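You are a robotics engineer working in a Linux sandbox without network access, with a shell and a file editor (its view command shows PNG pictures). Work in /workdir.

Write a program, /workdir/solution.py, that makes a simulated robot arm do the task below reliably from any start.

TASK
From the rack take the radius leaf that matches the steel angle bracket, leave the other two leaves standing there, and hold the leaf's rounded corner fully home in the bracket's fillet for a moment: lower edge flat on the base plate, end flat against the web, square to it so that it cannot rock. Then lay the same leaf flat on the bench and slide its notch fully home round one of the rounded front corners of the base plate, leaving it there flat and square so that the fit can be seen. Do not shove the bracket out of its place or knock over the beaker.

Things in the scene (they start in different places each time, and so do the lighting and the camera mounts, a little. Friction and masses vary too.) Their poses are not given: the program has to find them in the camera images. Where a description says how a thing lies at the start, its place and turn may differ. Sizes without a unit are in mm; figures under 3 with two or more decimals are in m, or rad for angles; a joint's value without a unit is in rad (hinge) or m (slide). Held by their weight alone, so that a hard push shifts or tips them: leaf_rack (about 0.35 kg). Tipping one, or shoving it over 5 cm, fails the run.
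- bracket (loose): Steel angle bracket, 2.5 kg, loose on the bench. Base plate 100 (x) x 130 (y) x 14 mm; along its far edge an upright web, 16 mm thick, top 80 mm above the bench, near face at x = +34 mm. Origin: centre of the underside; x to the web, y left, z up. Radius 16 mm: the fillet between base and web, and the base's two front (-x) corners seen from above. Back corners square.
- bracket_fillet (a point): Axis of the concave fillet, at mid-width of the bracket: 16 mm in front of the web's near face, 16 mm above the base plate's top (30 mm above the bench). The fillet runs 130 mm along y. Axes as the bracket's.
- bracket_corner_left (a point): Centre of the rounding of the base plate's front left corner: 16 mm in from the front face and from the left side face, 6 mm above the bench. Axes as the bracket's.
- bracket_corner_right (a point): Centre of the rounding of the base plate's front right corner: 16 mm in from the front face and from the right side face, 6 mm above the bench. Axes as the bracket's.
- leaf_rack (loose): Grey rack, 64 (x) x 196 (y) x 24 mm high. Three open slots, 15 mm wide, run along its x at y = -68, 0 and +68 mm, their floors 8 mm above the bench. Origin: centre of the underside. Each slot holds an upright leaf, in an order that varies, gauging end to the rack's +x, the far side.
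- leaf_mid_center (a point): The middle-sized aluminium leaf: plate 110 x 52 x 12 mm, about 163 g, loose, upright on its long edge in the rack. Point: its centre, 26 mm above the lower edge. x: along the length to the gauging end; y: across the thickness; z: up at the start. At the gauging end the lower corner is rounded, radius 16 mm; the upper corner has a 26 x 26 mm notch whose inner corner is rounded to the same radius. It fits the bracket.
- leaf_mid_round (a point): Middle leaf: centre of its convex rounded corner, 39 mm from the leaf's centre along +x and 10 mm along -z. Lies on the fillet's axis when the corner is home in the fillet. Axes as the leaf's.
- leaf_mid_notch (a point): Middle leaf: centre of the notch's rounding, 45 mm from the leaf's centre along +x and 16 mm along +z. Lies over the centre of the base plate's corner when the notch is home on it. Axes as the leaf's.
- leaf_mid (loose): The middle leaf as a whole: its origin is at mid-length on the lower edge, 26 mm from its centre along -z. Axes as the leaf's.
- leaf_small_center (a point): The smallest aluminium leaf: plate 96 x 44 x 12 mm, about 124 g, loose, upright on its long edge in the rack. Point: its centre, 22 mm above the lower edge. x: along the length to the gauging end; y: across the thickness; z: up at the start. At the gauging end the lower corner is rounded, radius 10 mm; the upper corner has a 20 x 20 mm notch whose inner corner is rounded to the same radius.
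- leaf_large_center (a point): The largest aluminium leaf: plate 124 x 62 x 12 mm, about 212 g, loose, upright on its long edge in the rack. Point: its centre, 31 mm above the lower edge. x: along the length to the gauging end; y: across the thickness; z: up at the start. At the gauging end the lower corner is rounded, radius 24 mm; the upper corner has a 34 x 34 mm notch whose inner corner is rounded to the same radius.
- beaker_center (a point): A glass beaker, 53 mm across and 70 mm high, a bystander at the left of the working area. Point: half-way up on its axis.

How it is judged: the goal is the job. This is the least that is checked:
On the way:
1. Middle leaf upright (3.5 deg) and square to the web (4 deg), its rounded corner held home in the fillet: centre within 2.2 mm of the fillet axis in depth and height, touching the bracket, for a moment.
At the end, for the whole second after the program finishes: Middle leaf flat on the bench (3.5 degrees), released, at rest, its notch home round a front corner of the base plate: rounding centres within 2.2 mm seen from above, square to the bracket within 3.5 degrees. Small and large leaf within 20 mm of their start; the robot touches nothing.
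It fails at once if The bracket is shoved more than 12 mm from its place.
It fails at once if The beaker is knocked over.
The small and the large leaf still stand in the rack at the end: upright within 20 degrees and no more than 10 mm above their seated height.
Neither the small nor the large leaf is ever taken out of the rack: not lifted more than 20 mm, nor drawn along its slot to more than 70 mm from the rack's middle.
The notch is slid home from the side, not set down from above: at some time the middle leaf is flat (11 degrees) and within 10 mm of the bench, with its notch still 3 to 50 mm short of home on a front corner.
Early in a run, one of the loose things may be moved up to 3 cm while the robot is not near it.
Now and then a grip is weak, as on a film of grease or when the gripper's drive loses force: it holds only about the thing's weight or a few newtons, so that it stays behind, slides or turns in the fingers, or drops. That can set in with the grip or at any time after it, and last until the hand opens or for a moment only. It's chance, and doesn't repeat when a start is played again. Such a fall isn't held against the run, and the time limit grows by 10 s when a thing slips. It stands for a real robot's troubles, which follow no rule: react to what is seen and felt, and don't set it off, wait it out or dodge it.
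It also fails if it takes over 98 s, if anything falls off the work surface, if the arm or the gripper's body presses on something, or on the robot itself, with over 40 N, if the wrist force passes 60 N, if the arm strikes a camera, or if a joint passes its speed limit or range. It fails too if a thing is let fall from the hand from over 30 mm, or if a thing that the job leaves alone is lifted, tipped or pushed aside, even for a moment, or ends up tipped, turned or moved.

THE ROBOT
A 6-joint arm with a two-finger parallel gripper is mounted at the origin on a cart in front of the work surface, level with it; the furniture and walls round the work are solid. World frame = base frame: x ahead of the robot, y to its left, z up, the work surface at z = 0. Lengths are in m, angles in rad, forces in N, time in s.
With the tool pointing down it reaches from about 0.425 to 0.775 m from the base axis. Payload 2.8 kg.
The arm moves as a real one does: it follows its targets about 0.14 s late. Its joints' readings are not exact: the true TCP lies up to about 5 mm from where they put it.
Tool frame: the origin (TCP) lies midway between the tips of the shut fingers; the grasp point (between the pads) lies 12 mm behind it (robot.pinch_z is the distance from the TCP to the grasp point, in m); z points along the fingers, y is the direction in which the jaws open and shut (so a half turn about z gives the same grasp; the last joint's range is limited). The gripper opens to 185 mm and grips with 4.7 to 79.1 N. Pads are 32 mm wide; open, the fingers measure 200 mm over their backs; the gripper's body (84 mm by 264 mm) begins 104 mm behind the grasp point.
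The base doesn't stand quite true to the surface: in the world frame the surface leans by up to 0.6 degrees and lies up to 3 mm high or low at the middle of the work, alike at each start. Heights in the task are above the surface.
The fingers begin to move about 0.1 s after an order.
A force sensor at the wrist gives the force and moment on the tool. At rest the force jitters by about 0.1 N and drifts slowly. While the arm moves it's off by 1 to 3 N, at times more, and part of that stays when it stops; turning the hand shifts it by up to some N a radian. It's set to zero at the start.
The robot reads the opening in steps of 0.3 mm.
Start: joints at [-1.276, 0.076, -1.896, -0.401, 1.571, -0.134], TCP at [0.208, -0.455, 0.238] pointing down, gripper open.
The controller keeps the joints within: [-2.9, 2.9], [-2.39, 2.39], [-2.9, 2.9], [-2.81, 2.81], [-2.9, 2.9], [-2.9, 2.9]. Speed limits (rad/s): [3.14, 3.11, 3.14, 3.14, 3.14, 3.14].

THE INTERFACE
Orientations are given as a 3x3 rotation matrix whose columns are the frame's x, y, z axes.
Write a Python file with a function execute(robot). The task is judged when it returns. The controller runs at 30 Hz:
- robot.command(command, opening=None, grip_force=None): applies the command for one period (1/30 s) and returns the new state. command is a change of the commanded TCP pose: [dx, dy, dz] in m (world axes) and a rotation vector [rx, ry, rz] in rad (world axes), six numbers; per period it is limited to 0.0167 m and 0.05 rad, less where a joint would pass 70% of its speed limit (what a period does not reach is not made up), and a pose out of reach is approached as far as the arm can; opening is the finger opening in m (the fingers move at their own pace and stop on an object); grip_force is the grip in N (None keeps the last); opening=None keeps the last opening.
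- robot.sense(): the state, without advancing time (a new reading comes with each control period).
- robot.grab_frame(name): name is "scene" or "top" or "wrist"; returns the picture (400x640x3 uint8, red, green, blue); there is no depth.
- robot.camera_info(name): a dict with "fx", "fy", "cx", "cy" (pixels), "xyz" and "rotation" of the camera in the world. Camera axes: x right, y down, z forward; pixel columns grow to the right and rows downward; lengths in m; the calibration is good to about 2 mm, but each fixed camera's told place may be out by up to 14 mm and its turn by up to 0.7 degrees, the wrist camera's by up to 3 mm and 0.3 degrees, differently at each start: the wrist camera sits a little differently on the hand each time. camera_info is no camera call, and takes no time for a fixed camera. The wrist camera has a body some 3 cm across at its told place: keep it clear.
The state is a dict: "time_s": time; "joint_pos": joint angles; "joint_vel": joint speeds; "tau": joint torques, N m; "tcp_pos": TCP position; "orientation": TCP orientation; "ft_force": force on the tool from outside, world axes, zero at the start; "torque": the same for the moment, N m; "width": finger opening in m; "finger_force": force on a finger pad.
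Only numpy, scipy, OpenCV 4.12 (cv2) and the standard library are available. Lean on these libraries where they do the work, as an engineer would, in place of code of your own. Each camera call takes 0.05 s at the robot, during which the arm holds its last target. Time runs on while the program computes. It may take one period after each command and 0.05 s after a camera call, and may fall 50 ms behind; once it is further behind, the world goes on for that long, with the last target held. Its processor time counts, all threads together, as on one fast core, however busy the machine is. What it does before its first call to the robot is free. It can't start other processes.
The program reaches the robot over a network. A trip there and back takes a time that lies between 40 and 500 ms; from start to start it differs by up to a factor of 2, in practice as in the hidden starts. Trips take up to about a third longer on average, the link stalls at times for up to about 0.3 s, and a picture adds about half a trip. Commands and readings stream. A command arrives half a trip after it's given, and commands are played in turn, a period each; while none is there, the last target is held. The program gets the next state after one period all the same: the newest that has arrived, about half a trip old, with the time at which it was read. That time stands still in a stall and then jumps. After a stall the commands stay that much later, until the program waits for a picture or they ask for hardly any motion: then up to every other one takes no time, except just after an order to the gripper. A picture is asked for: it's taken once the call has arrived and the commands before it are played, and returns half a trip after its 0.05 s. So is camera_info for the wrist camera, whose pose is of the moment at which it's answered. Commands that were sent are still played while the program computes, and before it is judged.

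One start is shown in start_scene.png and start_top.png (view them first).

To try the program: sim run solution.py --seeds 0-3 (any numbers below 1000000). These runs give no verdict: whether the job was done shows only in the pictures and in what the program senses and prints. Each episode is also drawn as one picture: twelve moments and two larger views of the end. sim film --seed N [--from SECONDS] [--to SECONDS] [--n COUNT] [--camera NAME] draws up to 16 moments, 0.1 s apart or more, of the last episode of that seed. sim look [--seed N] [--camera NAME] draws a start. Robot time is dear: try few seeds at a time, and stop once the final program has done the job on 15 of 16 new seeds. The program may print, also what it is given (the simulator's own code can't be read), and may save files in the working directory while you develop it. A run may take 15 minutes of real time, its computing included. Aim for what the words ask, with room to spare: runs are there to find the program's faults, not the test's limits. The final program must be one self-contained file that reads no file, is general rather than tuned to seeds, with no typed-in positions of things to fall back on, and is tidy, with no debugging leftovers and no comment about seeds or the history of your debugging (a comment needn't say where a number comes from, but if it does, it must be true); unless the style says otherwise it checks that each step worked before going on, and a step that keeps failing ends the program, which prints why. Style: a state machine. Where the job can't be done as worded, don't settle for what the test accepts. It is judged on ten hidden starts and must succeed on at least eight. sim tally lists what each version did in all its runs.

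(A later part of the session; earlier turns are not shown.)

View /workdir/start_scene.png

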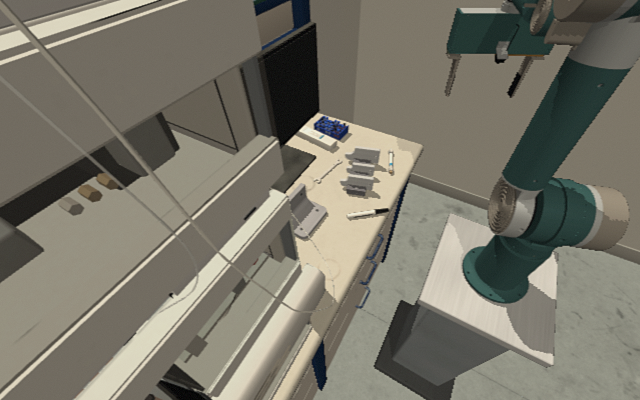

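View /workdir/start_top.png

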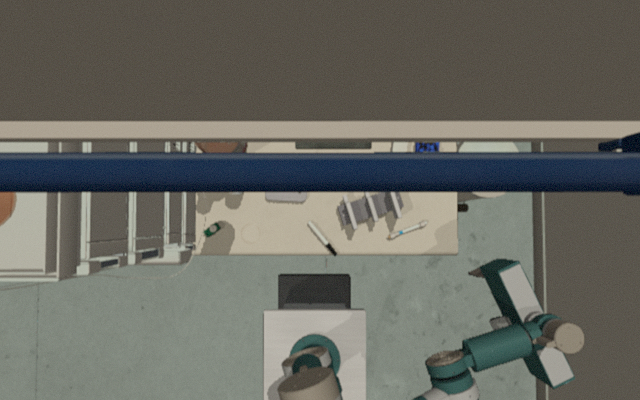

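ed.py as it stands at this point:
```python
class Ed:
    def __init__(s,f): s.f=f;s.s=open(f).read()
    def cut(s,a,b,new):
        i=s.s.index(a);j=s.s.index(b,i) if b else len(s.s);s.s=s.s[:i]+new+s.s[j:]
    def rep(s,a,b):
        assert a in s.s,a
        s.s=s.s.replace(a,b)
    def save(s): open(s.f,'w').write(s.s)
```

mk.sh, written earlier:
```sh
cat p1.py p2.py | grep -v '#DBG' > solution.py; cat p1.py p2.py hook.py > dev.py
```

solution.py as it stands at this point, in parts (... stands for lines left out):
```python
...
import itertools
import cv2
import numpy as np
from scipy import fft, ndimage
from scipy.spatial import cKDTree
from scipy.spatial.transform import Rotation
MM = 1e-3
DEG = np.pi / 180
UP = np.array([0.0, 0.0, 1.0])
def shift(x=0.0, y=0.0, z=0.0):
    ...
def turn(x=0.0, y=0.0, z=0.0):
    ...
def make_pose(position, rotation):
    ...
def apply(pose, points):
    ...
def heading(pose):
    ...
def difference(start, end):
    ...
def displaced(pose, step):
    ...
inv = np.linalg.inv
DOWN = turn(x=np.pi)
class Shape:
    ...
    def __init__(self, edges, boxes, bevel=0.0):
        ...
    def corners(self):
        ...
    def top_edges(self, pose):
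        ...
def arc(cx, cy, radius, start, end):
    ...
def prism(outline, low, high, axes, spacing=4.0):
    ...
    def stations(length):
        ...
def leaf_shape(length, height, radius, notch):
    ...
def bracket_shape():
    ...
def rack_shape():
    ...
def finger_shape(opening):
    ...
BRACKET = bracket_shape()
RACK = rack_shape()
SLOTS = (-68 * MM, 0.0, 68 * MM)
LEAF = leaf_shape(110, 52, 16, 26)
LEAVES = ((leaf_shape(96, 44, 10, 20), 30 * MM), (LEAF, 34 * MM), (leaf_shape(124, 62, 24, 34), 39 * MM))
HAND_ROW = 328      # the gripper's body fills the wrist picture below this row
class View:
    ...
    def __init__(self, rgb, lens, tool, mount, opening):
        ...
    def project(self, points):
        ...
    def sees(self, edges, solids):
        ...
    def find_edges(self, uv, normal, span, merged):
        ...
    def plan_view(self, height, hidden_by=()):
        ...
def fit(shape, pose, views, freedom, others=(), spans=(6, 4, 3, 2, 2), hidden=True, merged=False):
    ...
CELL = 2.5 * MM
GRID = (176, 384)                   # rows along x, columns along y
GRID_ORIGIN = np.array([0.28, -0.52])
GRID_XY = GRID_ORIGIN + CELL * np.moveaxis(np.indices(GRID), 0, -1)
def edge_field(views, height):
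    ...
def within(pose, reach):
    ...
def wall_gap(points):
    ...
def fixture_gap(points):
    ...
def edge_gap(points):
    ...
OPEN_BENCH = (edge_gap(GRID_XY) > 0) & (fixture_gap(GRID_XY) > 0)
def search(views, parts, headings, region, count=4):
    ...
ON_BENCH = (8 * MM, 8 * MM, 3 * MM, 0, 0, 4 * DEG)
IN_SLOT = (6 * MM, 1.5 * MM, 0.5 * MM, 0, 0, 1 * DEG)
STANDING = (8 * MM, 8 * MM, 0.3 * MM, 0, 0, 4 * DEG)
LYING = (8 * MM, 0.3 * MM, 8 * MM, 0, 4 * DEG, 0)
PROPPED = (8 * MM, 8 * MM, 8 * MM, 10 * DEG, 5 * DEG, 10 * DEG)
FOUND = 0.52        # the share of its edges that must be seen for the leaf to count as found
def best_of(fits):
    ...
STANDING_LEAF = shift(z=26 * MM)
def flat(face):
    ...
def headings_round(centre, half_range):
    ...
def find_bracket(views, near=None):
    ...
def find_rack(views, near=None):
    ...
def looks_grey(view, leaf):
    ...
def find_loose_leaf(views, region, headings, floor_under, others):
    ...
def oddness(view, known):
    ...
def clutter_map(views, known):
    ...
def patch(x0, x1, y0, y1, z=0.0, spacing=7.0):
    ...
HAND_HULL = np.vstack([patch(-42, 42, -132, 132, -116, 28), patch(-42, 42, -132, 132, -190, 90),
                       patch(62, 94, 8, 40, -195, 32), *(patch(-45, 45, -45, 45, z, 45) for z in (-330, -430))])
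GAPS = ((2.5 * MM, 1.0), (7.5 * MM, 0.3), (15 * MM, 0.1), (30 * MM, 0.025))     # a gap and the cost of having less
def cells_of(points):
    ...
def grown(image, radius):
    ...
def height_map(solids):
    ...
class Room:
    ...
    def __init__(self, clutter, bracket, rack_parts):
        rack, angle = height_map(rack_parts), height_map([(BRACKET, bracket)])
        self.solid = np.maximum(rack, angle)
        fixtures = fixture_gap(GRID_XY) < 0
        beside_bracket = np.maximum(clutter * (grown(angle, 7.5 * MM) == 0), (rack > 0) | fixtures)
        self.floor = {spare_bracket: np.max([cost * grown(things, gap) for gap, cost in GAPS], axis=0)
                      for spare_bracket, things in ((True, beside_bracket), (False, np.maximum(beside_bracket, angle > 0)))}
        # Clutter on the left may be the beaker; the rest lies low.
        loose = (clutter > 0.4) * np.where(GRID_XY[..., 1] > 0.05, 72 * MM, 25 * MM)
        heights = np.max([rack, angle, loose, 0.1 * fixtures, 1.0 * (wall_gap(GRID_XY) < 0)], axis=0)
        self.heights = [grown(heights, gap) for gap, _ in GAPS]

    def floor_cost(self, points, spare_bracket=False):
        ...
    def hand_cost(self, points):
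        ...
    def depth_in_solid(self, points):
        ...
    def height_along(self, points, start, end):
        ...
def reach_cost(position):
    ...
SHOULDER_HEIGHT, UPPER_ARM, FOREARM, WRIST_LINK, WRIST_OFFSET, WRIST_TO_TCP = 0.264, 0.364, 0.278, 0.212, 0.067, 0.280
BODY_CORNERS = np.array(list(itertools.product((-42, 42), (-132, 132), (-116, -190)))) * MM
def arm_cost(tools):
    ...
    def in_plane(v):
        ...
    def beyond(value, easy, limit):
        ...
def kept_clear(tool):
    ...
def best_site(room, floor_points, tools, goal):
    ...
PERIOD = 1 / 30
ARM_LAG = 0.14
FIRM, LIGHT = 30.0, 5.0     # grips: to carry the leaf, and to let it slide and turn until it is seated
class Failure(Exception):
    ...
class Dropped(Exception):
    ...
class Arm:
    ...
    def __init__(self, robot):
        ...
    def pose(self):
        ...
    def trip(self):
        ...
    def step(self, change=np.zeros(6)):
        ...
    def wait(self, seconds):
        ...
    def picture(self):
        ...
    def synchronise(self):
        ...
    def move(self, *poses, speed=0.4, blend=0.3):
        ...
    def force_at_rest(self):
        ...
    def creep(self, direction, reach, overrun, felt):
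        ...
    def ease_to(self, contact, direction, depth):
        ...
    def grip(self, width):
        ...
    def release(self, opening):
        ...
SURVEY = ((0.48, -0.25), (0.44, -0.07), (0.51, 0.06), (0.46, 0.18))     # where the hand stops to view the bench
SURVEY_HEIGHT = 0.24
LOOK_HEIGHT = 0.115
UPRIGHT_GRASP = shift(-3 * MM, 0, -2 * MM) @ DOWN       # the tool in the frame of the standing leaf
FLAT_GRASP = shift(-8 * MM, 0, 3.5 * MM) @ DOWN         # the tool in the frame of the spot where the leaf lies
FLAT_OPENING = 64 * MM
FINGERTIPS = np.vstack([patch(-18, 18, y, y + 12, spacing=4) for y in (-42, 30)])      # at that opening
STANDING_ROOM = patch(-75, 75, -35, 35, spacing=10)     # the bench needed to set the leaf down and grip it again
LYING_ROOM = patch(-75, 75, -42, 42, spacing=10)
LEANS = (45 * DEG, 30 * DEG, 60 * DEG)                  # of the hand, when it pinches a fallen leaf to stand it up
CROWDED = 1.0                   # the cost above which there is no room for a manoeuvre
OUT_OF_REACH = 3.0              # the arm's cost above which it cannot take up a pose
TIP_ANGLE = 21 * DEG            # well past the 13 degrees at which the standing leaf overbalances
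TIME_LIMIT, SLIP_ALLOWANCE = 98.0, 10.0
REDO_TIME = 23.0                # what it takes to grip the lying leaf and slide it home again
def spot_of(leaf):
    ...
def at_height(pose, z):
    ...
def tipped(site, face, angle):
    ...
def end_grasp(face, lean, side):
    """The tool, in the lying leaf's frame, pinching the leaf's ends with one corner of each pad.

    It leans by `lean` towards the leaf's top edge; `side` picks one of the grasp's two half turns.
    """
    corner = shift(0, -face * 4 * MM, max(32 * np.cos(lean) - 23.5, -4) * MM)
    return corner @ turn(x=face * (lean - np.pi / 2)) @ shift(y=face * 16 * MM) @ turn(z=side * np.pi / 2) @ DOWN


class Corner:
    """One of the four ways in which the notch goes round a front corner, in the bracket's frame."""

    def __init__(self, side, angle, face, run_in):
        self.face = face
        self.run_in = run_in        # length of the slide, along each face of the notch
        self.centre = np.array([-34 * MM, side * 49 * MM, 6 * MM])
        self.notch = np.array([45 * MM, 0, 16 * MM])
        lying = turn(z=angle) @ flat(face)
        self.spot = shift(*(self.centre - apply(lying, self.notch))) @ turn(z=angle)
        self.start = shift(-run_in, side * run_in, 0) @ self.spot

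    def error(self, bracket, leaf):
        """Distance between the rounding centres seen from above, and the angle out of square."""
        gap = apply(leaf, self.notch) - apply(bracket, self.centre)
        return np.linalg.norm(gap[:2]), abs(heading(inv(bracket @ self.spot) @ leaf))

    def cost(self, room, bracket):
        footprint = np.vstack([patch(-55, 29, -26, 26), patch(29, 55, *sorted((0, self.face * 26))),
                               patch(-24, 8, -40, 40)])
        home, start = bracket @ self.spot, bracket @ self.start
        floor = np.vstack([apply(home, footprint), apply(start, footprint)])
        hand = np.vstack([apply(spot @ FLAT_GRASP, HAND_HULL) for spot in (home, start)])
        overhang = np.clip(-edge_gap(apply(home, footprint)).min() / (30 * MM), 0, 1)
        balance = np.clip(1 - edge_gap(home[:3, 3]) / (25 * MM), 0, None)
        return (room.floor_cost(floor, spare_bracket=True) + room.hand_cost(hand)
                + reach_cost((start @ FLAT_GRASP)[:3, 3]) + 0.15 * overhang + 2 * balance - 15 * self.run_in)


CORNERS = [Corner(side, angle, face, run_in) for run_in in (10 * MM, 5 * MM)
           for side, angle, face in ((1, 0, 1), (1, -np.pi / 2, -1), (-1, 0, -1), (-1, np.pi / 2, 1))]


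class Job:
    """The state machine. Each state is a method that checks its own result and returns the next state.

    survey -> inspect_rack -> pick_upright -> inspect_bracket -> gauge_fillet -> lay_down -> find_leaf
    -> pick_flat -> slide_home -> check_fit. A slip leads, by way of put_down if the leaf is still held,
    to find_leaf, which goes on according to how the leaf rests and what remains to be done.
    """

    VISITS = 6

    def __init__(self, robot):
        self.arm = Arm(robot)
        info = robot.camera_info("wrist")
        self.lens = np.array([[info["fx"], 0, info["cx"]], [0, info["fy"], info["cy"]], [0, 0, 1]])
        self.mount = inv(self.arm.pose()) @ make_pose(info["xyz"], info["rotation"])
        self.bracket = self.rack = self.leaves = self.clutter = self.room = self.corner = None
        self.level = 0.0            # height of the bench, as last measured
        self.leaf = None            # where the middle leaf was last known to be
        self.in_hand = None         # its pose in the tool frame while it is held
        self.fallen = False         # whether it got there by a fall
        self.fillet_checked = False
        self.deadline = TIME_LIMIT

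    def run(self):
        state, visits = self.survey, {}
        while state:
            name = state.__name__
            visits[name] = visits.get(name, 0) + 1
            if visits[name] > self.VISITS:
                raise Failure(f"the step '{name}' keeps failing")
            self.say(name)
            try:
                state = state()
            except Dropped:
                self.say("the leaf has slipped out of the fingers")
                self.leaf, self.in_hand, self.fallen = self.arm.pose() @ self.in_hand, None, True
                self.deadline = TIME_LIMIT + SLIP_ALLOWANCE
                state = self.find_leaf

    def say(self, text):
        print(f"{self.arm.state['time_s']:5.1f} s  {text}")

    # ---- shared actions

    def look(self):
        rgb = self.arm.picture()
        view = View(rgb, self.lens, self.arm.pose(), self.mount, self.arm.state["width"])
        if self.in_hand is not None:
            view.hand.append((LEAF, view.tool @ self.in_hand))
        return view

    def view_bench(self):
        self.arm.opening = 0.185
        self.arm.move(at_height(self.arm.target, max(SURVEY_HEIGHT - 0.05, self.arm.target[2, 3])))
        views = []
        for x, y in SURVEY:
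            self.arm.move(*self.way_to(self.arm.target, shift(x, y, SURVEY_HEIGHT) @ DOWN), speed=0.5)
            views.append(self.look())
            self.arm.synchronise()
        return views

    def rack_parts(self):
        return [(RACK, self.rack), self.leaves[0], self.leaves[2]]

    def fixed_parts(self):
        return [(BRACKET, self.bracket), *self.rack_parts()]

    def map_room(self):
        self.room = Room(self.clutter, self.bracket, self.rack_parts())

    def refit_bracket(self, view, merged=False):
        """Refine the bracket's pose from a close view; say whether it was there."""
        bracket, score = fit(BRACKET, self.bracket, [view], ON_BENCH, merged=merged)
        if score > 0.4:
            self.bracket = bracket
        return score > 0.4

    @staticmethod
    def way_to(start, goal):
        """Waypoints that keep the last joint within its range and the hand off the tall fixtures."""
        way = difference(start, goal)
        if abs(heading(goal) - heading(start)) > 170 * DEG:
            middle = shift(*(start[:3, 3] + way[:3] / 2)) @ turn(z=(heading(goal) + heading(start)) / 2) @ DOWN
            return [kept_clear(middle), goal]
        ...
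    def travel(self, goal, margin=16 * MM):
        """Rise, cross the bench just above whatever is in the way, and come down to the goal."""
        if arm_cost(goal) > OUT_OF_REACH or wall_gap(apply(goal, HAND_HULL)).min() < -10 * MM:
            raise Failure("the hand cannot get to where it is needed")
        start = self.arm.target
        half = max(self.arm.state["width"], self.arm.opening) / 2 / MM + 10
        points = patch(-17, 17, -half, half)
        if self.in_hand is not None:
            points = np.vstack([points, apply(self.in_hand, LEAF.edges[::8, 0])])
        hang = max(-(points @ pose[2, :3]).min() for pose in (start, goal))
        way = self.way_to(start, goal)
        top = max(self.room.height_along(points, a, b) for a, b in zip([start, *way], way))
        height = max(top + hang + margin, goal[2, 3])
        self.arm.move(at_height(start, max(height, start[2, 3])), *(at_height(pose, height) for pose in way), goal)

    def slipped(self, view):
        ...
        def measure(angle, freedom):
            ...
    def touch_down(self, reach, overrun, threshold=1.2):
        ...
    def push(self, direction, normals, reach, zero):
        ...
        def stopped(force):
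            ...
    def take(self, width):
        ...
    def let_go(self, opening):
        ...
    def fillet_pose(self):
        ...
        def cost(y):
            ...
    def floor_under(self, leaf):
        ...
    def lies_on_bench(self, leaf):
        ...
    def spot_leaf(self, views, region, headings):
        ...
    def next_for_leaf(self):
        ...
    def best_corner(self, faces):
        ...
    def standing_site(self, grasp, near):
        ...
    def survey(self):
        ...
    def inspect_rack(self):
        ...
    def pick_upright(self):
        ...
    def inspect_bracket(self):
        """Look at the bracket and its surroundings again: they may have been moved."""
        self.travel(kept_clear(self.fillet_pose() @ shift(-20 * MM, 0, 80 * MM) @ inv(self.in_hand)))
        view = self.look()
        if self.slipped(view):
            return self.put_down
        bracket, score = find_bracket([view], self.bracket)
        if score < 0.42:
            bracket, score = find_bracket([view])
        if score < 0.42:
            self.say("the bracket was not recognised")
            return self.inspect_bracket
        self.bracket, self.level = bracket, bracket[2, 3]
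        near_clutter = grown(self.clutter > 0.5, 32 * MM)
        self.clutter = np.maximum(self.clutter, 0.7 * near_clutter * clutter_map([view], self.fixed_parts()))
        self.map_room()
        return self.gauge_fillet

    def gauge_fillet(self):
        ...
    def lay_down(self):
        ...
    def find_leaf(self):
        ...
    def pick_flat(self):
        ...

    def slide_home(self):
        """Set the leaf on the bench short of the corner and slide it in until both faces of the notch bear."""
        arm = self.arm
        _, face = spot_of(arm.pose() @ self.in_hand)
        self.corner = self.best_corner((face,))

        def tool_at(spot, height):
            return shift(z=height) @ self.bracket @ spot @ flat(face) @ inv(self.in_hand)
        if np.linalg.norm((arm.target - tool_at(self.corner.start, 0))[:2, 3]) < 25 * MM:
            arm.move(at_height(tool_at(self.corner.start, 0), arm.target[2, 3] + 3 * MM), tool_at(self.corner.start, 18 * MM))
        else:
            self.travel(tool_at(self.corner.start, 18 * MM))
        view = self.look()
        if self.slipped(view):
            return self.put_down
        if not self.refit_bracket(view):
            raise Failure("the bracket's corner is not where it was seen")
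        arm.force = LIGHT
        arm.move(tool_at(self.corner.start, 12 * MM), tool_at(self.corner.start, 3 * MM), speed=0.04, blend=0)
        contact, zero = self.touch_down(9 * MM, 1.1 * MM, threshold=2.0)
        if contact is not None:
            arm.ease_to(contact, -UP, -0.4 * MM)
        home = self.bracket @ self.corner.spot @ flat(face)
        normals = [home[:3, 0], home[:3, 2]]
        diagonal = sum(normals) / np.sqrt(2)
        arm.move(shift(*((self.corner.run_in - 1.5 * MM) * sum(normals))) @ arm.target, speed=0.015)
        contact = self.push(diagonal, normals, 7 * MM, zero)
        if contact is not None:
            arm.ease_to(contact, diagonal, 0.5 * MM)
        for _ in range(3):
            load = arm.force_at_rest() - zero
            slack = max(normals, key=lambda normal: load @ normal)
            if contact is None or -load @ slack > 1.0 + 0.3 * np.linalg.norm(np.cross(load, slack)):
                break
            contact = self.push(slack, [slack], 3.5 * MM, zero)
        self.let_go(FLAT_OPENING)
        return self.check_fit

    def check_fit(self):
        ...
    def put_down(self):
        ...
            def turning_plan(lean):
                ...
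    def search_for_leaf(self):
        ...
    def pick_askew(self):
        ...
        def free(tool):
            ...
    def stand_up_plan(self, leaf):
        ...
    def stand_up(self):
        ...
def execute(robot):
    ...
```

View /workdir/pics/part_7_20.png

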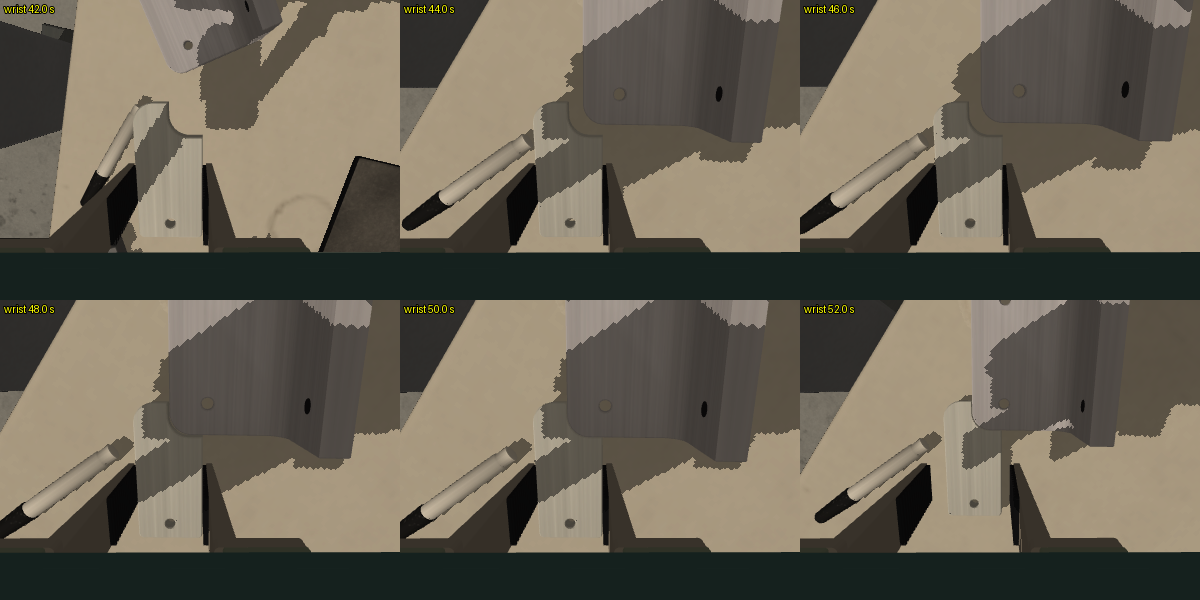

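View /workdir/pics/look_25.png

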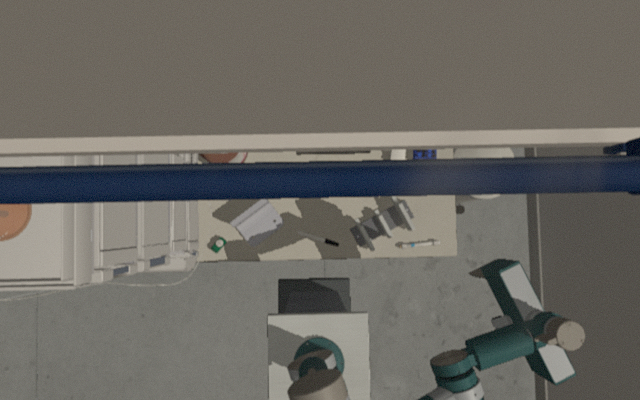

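```bash
cd /workdir && python3 - <<'E'
import pickle,cv2,numpy as np
L=pickle.load(open('d/run_411153.pkl','rb'))
V=L['views']
im=np.vstack([np.hstack([V[2]['rgb'],V[3]['rgb']]),np.hstack([V[5]['rgb'],V[6]['rgb']])])
cv2.imwrite('m.png',cv2.resize(im[...,::-1],None,fx=1.4,fy=1.4))
E
```

View /workdir/m.png

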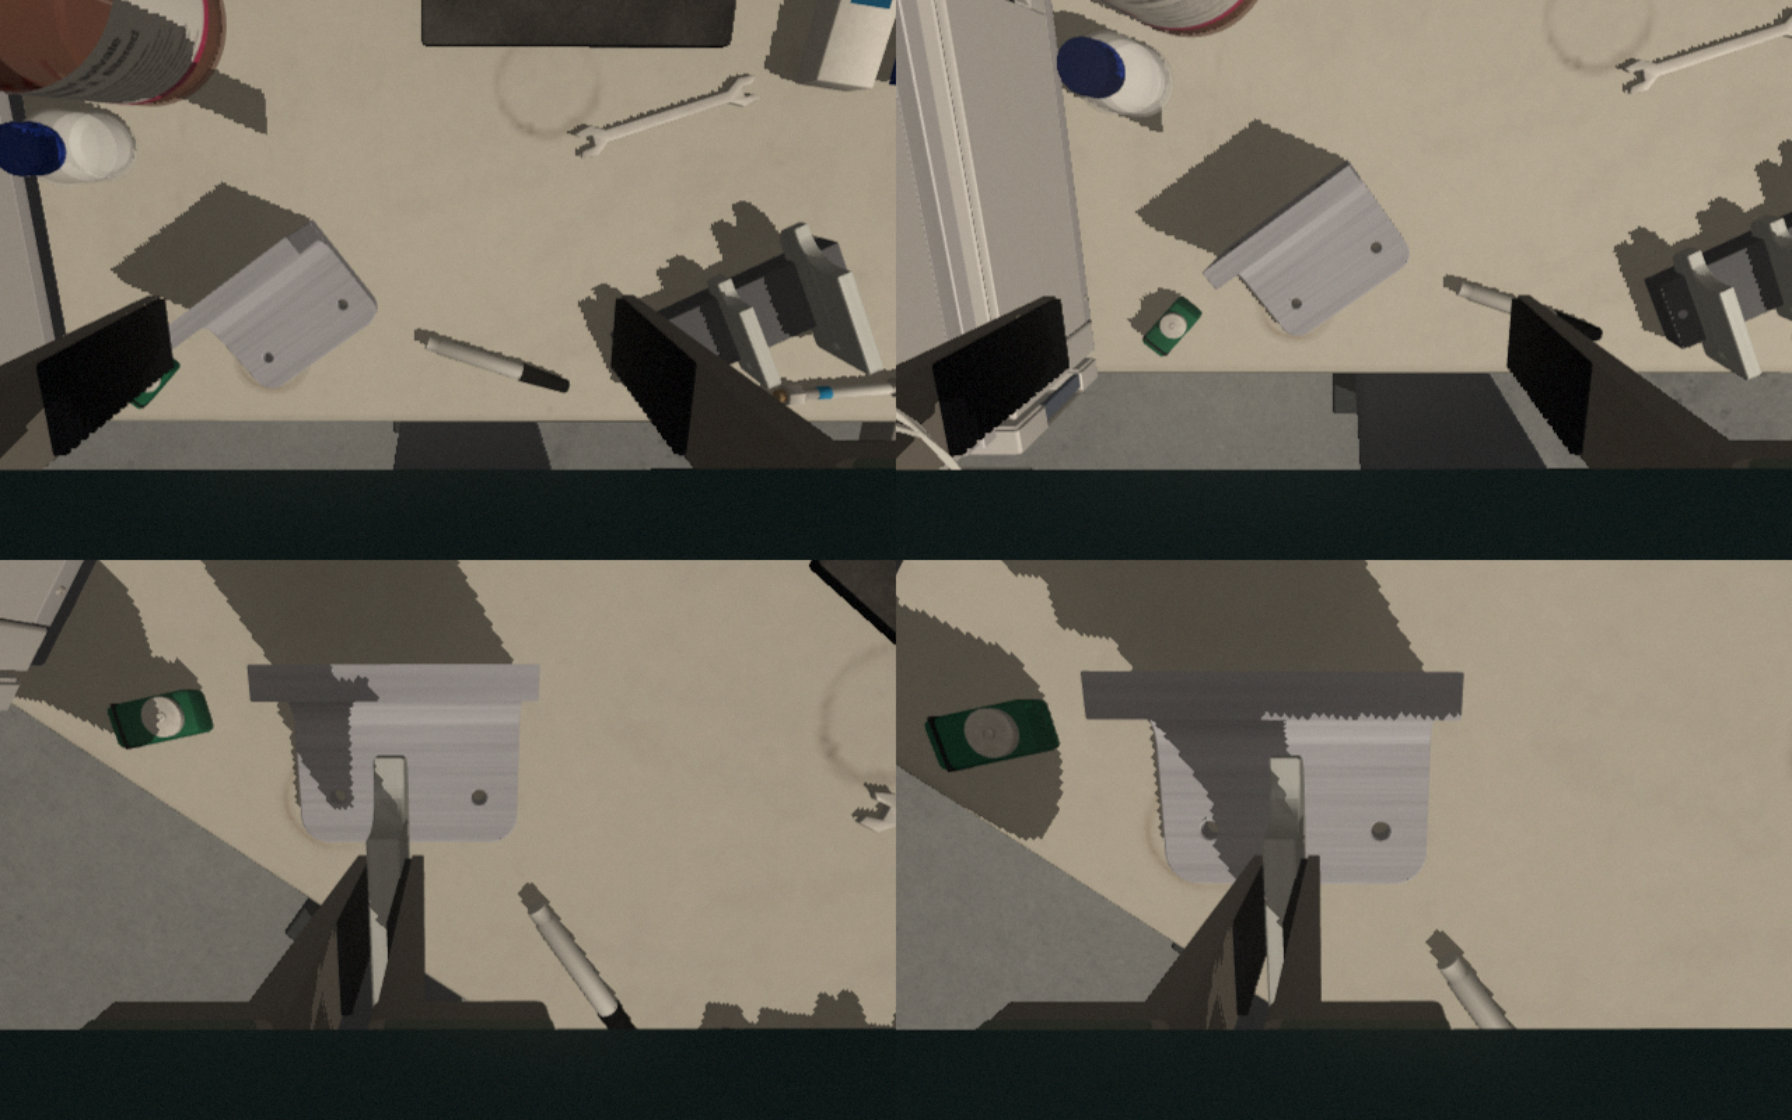

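```bash
cd /workdir && python3 - <<'E'
from ed import Ed
e=Ed('p2.py')
e.rep('''            raise Failure("the bracket's corner is not where it was seen")
''','''            self.say("the bracket is not where it was seen")
            self.seek_bracket(view)
            return self.slide_home
''')
s=open('p2.py').read()
a=s.index('        bracket, score = find_bracket([view], self.bracket)\n'); b=s.index('        near_clutter =')
e.rep(s[a:b],'''        if not self.seek_bracket(view):
            self.say("the bracket was not recognised")
            return self.inspect_bracket
''')
e.rep('''    @staticmethod
    def way_to''','''    def seek_bracket(self, view):
        """Find the bracket anew, first near its last place; say whether it was found."""
        for near in (self.bracket, None):
            bracket, score = find_bracket([view], near)
            print("   ", bracket[:3, 3] / MM, round(heading(bracket) / DEG, 1), round(score, 2)) #DBG
            if score > 0.42:
                self.bracket, self.level = bracket, bracket[2, 3]
                self.map_room()
                return True
        return False

    @staticmethod
    def way_to''')
e.rep('.min() < -10 * MM','.min() < -15 * MM')
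e.rep('''        self.floor = {spare_bracket: np.max([cost * grown(things, gap) for gap, cost in GAPS], axis=0)
                      for spare_bracket, things in ((True, beside_bracket), (False, np.maximum(beside_bracket, angle > 0)))}''',
'''        everything = np.maximum(beside_bracket, angle > 0)
        self.floor = {spare_bracket: np.max([cost * grown(things, gap) for gap, cost in GAPS], axis=0)
                      for spare_bracket, things in ((True, beside_bracket), (False, everything))}''')
e.rep('''        if np.linalg.norm((arm.target - tool_at(self.corner.start, 0))[:2, 3]) < 25 * MM:
            arm.move(at_height(tool_at(self.corner.start, 0), arm.target[2, 3] + 3 * MM), tool_at(self.corner.start, 18 * MM))
        else:
            self.travel(tool_at(self.corner.start, 18 * MM))
''','''        hover = tool_at(18 * MM)
        if np.linalg.norm((arm.target - hover)[:2, 3]) < 25 * MM:
            arm.move(at_height(hover, arm.target[2, 3] + 3 * MM), hover)
        else:
            self.travel(hover)
''')
e.rep('''        def tool_at(spot, height):
            return shift(z=height) @ self.bracket @ spot @''','''        def tool_at(height):
            return shift(z=height) @ self.bracket @ self.corner.start @''')
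e.rep('tool_at(self.corner.start, 12 * MM), tool_at(self.corner.start, 3 * MM)','tool_at(12 * MM), tool_at(3 * MM)')
e.save()
E
sh mk.sh; awk 'length>120{print FILENAME": "FNR": "length}' solution.py; python3 -m pyflakes solution.py 2>&1 | head; grep -n "print\|DBG\|seed" solution.py; python3 - <<'E'
import ast,re
src=open('/workdir/solution.py').read()
t=ast.parse(src)
names=[n.name for n in ast.walk(t) if isinstance(n,(ast.FunctionDef,ast.ClassDef))]+[x.id for n in ast.walk(t) if isinstance(n,ast.Assign) for tg in n.targets for x in ast.walk(tg) if isinstance(x,ast.Name)]
print([n for n in set(names) if len(re.findall(r'\b'+n+r'\b',src))<2])
E
```

```text
770:        footprint = np.vstack([patch(-55, 29, -26, 26), patch(29, 55, *sorted((0, self.face * 26))),
773:        floor = np.vstack([apply(home, footprint), apply(start, footprint)])
775:        overhang = np.clip(-edge_gap(apply(home, footprint)).min() / (30 * MM), 0, 1)
825:        print(f"{self.arm.state['time_s']:5.1f} s  {text}")
1363:        print(f"Giving up: {failure}.")
['execute']
```

```bash
cd /workdir && sim run solution.py --seeds 21-25
```

```text
seed 21: ran (51.33 s, 1.14 s of it while the program computed)
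  peaks (forces smoothed over 0.04 s; joint_speed as a share of its limit): {'wrist_N': 15.7, 'joint_speed': 0.44}
  printed:
      0.0 s  survey
      6.7 s  inspect_rack
      9.8 s  pick_upright
     12.1 s  inspect_bracket
     14.7 s  gauge_fillet
     23.4 s  held in the fillet with 7.3 N on the web and 9.9 N on the plate
     23.9 s  lay_down
     31.4 s  find_leaf
     32.8 s  pick_flat
     38.5 s  slide_home
     49.3 s  check_fit
     49.9 s  the notch is 0.6 mm from home and 0.1 degrees out of square
seed 22: ran (48.38 s, 1.11 s of it while the program computed)
  peaks (forces smoothed over 0.04 s; joint_speed as a share of its limit): {'wrist_N': 17.79, 'joint_speed': 0.34}
  printed:
      0.0 s  survey
      6.7 s  inspect_rack
     10.2 s  pick_upright
     12.5 s  inspect_bracket
     15.1 s  gauge_fillet
     23.3 s  held in the fillet with 7.7 N on the web and 8.1 N on the plate
     23.8 s  lay_down
     30.6 s  find_leaf
     32.0 s  pick_flat
     36.8 s  slide_home
     46.3 s  check_fit
     47.0 s  the notch is 0.8 mm from home and 0.2 degrees out of square
seed 23: ran (48.08 s, 1.15 s of it while the program computed)
  peaks (forces smoothed over 0.04 s; joint_speed as a share of its limit): {'wrist_N': 13.38, 'joint_speed': 0.37}
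  printed:
      0.0 s  survey
      6.6 s  inspect_rack
      9.6 s  pick_upright
     12.0 s  inspect_bracket
     14.2 s  gauge_fillet
     21.8 s  held in the fillet with 8.4 N on the web and 7.3 N on the plate
     22.3 s  lay_down
     29.2 s  find_leaf
     30.6 s  pick_flat
     35.2 s  slide_home
     46.0 s  check_fit
     46.7 s  the notch is 0.3 mm from home and 0.7 degrees out of square
seed 24: ran (47.27 s, 1.15 s of it while the program computed)
  peaks (forces smoothed over 0.04 s; joint_speed as a share of its limit): {'wrist_N': 13.33, 'joint_speed': 0.5}
  printed:
      0.0 s  survey
      6.6 s  inspect_rack
     10.0 s  pick_upright
     12.3 s  inspect_bracket
     15.3 s  gauge_fillet
     23.1 s  held in the fillet with 7.9 N on the web and 7.1 N on the plate
     23.6 s  lay_down
     30.9 s  find_leaf
     32.3 s  pick_flat
     36.9 s  slide_home
     45.3 s  check_fit
     45.9 s  the notch is 0.5 mm from home and 0.7 degrees out of square
seed 25: ran (61.78 s, 1.88 s of it while the program computed)
  peaks (forces smoothed over 0.04 s; joint_speed as a share of its limit): {'wrist_N': 18.27, 'joint_speed': 0.3}
  printed:
      0.0 s  survey
      7.0 s  inspect_rack
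     10.3 s  the middle leaf was not recognised in the rack
     10.3 s  survey
     16.5 s  inspect_rack
     19.9 s  pick_upright
     22.1 s  inspect_bracket
     24.6 s  gauge_fillet
     34.0 s  held in the fillet with 7.9 N on the web and 7.0 N on the plate
     34.6 s  lay_down
     42.3 s  find_leaf
     43.8 s  pick_flat
     50.8 s  slide_home
     59.6 s  check_fit
     60.4 s  the notch is 0.2 mm from home and 0.3 degrees out of square
seed 21 drawn, picture: /workdir/pics/film_50_21.png
seed 22 drawn, picture: /workdir/pics/film_50_22.png
seed 23 drawn, picture: /workdir/pics/film_50_23.png
seed 24 drawn, picture: /workdir/pics/film_50_24.png
seed 25 drawn, picture: /workdir/pics/film_50_25.png
5 run
```

```bash
cd /workdir && cat > chk.py <<'E'
import sys,subprocess,cv2,numpy as np,glob,os
rows=[]
def film(seed,t,cam):
    o=subprocess.run(f'sim film --seed {seed} --from {t} --to {t+0.11} --n 1 --camera {cam}',shell=True,capture_output=True,text=True).stdout
    return cv2.imread(o.split('picture: ')[1].strip())
for a in sys.argv[1:]:
    seed,t=a.split(':'); t=float(t)
    f=cv2.imread(max(glob.glob(f'pics/film_*_{seed}.png'),key=os.path.getmtime))
    w=f[675:1125,:600]; top=f[675:1125,600:]
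    ims=[film(seed,5.0+0.0,'wrist'),film(seed,t-0.8,'wrist'),w,top[130:330,140:480]]
    row=np.hstack([cv2.resize(i,(480,340)) for i in ims]); cv2.putText(row,seed,(5,335),0,1,(0,0,255),2); rows.append(row)
cv2.imwrite('m.png',np.vstack(rows))
E
python3 chk.py 21:23.4 22:23.3 23:21.8 24:23.1 25:34.0
```

View /workdir/m.png

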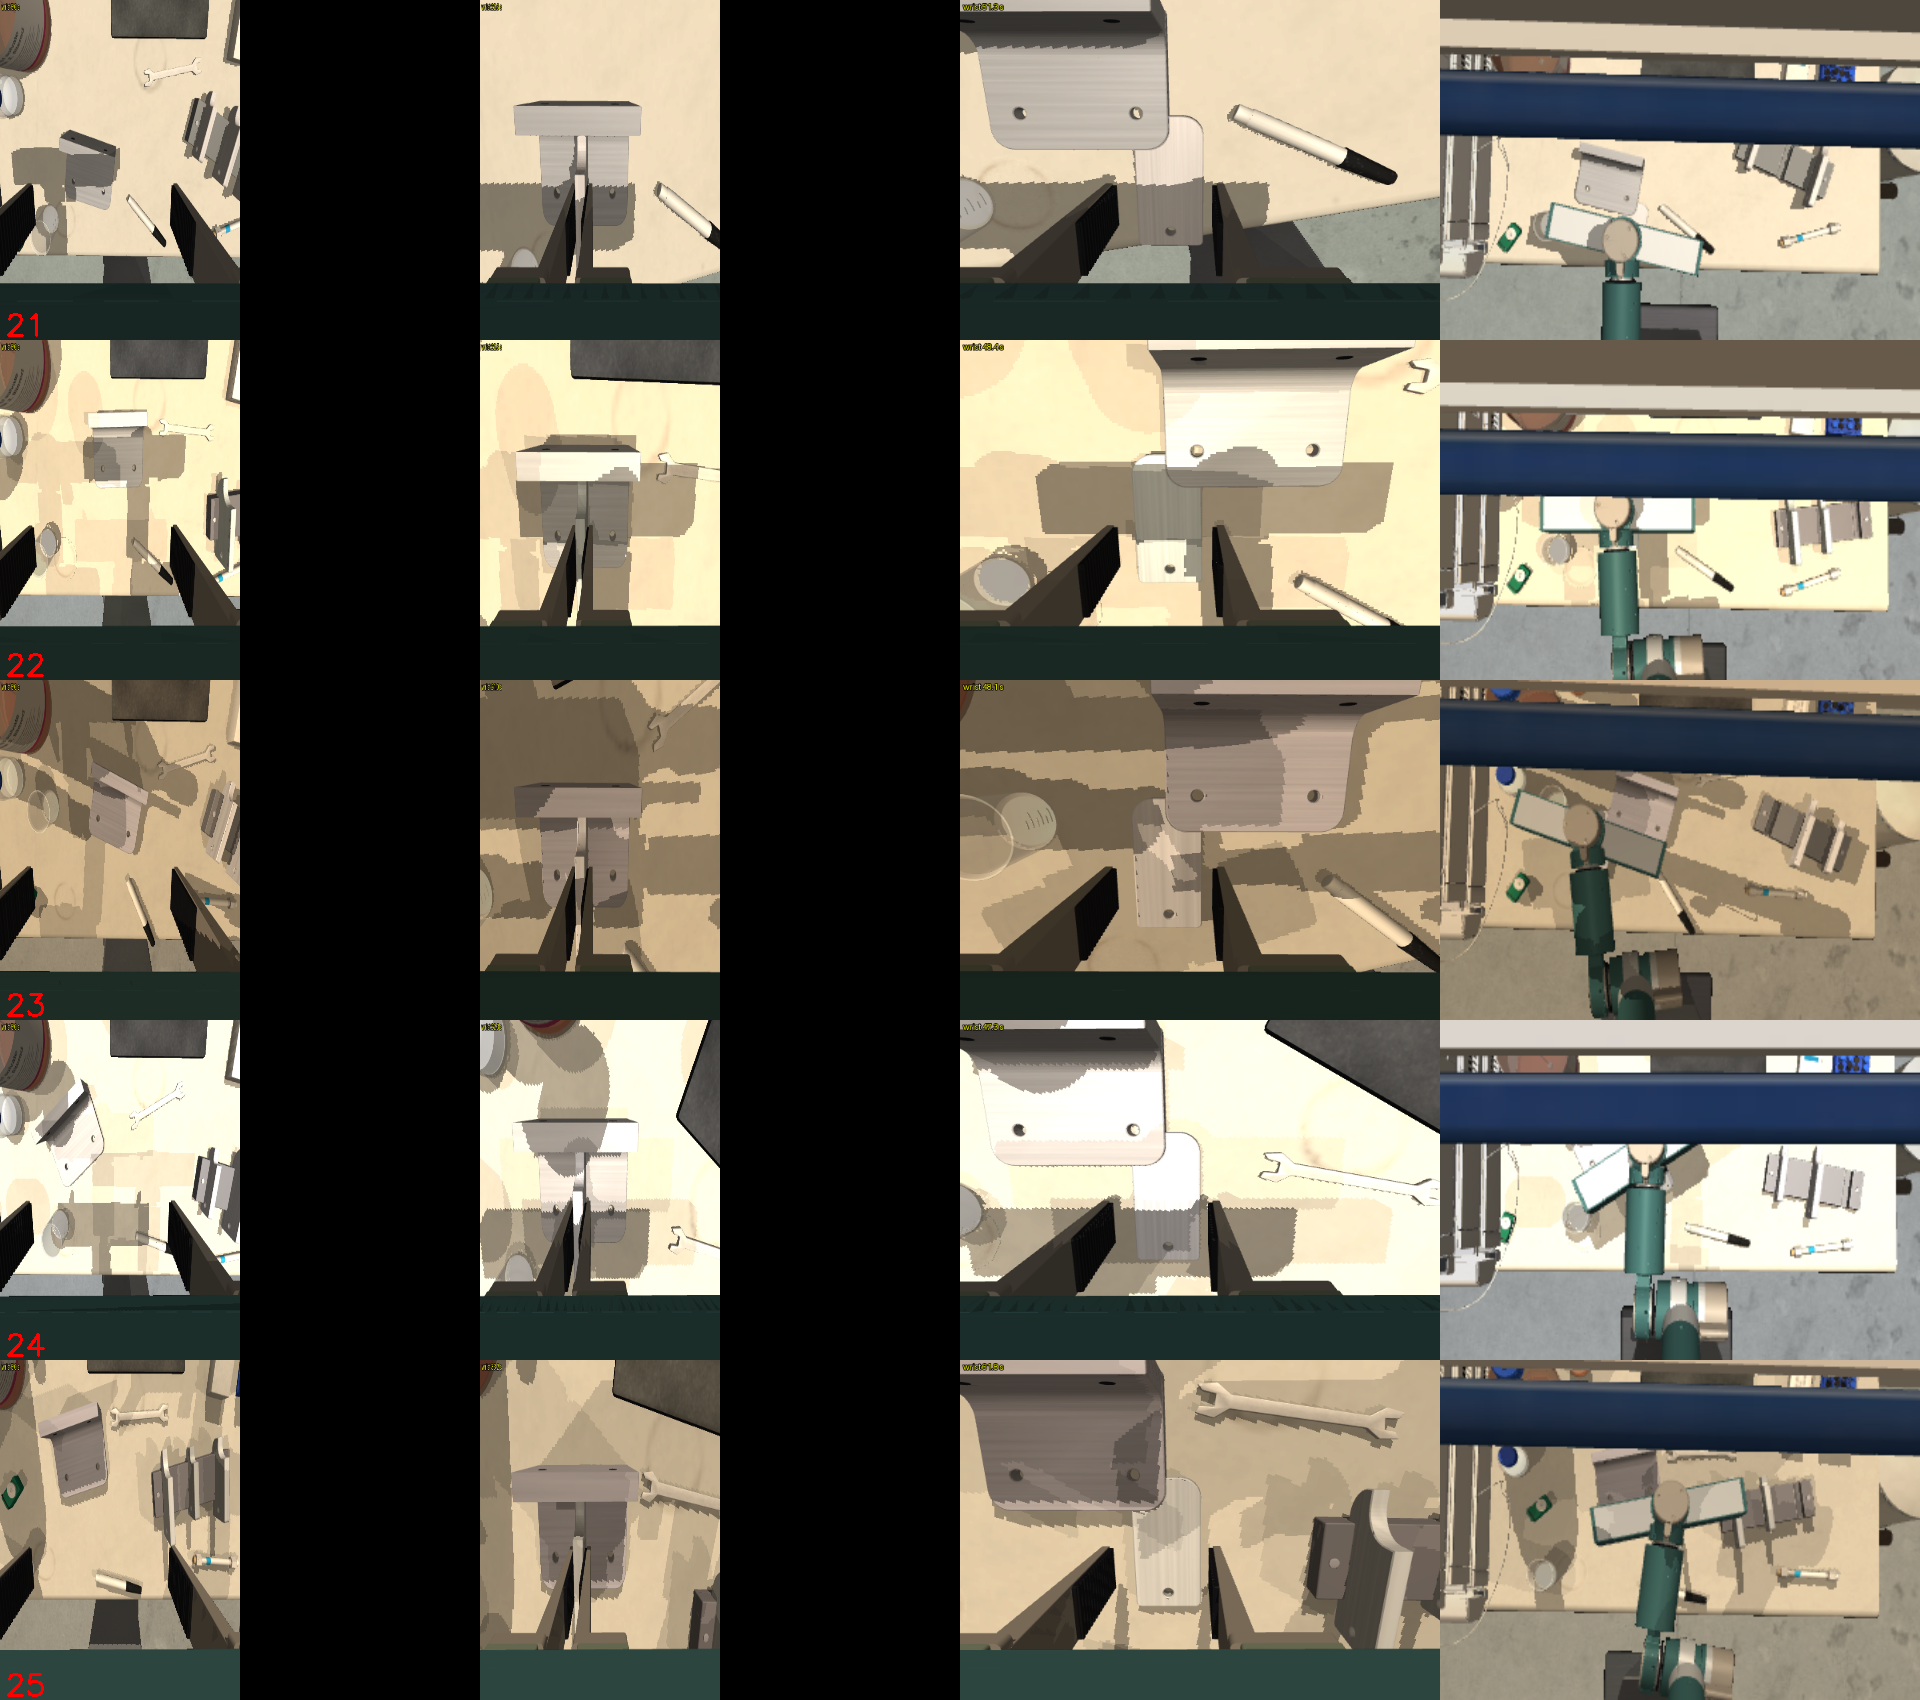

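```bash
cd /workdir && sed -i "s|return cv2.imread(o.split('picture: ')\[1\].strip())|im=cv2.imread(o.split('picture: ')[1].strip()); return im[:,:im.shape[1]//2]|" chk.py && sim run solution.py --seeds 26-31 | grep -v drawn
```

```text
seed 26: ran (50.92 s, 1.12 s of it while the program computed)
  peaks (forces smoothed over 0.04 s; joint_speed as a share of its limit): {'wrist_N': 18.57, 'joint_speed': 0.26}
  printed:
      0.0 s  survey
      7.1 s  inspect_rack
      9.8 s  pick_upright
     12.3 s  inspect_bracket
     14.7 s  gauge_fillet
     23.9 s  held in the fillet with 8.3 N on the web and 6.7 N on the plate
     24.4 s  lay_down
     31.6 s  find_leaf
     33.1 s  pick_flat
     39.0 s  slide_home
     48.8 s  check_fit
     49.5 s  the notch is 0.4 mm from home and 0.0 degrees out of square
seed 27: ran (56.49 s, 4.16 s of it while the program computed)
  peaks (forces smoothed over 0.04 s; joint_speed as a share of its limit): {'wrist_N': 2.32, 'joint_speed': 0.25}
  printed:
      0.0 s  survey
      6.8 s  inspect_rack
      9.7 s  the middle leaf was not recognised in the rack
      9.7 s  survey
     15.8 s  inspect_rack
     18.8 s  the middle leaf was not recognised in the rack
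     18.8 s  survey
     24.8 s  inspect_rack
     27.8 s  the middle leaf was not recognised in the rack
     27.8 s  survey
     33.9 s  inspect_rack
     36.9 s  the middle leaf was not recognised in the rack
     36.9 s  survey
     43.0 s  inspect_rack
     46.0 s  the middle leaf was not recognised in the rack
     46.0 s  survey
     52.1 s  inspect_rack
     55.0 s  the middle leaf was not recognised in the rack
    Giving up: the step 'survey' keeps failing.
seed 28: ran (47.71 s, 1.12 s of it while the program computed)
  peaks (forces smoothed over 0.04 s; joint_speed as a share of its limit): {'wrist_N': 18.65, 'joint_speed': 0.5}
  printed:
      0.0 s  survey
      6.5 s  inspect_rack
      9.4 s  pick_upright
     11.7 s  inspect_bracket
     14.1 s  gauge_fillet
     22.2 s  held in the fillet with 8.1 N on the web and 7.7 N on the plate
     22.7 s  lay_down
     29.9 s  find_leaf
     31.3 s  pick_flat
     36.0 s  slide_home
     45.7 s  check_fit
     46.3 s  the notch is 0.6 mm from home and 0.3 degrees out of square
seed 29: ran (59.83 s, 4.11 s of it while the program computed)
  peaks (forces smoothed over 0.04 s; joint_speed as a share of its limit): {'wrist_N': 3.37, 'joint_speed': 0.25}
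  printed:
      0.0 s  survey
      7.0 s  inspect_rack
     10.4 s  the middle leaf was not recognised in the rack
     10.4 s  survey
     16.5 s  inspect_rack
     19.9 s  the middle leaf was not recognised in the rack
     19.9 s  survey
     26.1 s  inspect_rack
     29.5 s  the middle leaf was not recognised in the rack
     29.5 s  survey
     35.7 s  inspect_rack
     39.1 s  the middle leaf was not recognised in the rack
     39.1 s  survey
     45.4 s  inspect_rack
     48.8 s  the middle leaf was not recognised in the rack
     48.8 s  survey
     55.0 s  inspect_rack
     58.3 s  the middle leaf was not recognised in the rack
    Giving up: the step 'survey' keeps failing.
seed 30: ran (54.57 s, 1.1 s of it while the program computed)
  peaks (forces smoothed over 0.04 s; joint_speed as a share of its limit): {'wrist_N': 21.8, 'joint_speed': 0.34}
  printed:
      0.0 s  survey
      7.0 s  inspect_rack
     10.4 s  pick_upright
     12.7 s  inspect_bracket
     15.9 s  gauge_fillet
     24.7 s  held in the fillet with 7.7 N on the web and 10.8 N on the plate
     25.2 s  lay_down
     33.5 s  find_leaf
     35.0 s  pick_flat
     41.2 s  slide_home
     52.5 s  check_fit
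     53.1 s  the notch is 0.7 mm from home and 0.3 degrees out of square
seed 31: ran (49.12 s, 1.1 s of it while the program computed)
  peaks (forces smoothed over 0.04 s; joint_speed as a share of its limit): {'wrist_N': 20.01, 'joint_speed': 0.32}
  printed:
      0.0 s  survey
      6.7 s  inspect_rack
     10.0 s  pick_upright
     12.4 s  inspect_bracket
     15.3 s  gauge_fillet
     23.5 s  held in the fillet with 8.8 N on the web and 8.2 N on the plate
     24.0 s  lay_down
     31.1 s  find_leaf
     32.5 s  pick_flat
     37.8 s  slide_home
     47.0 s  check_fit
     47.7 s  the notch is 0.2 mm from home and 0.2 degrees out of square
6 run
```

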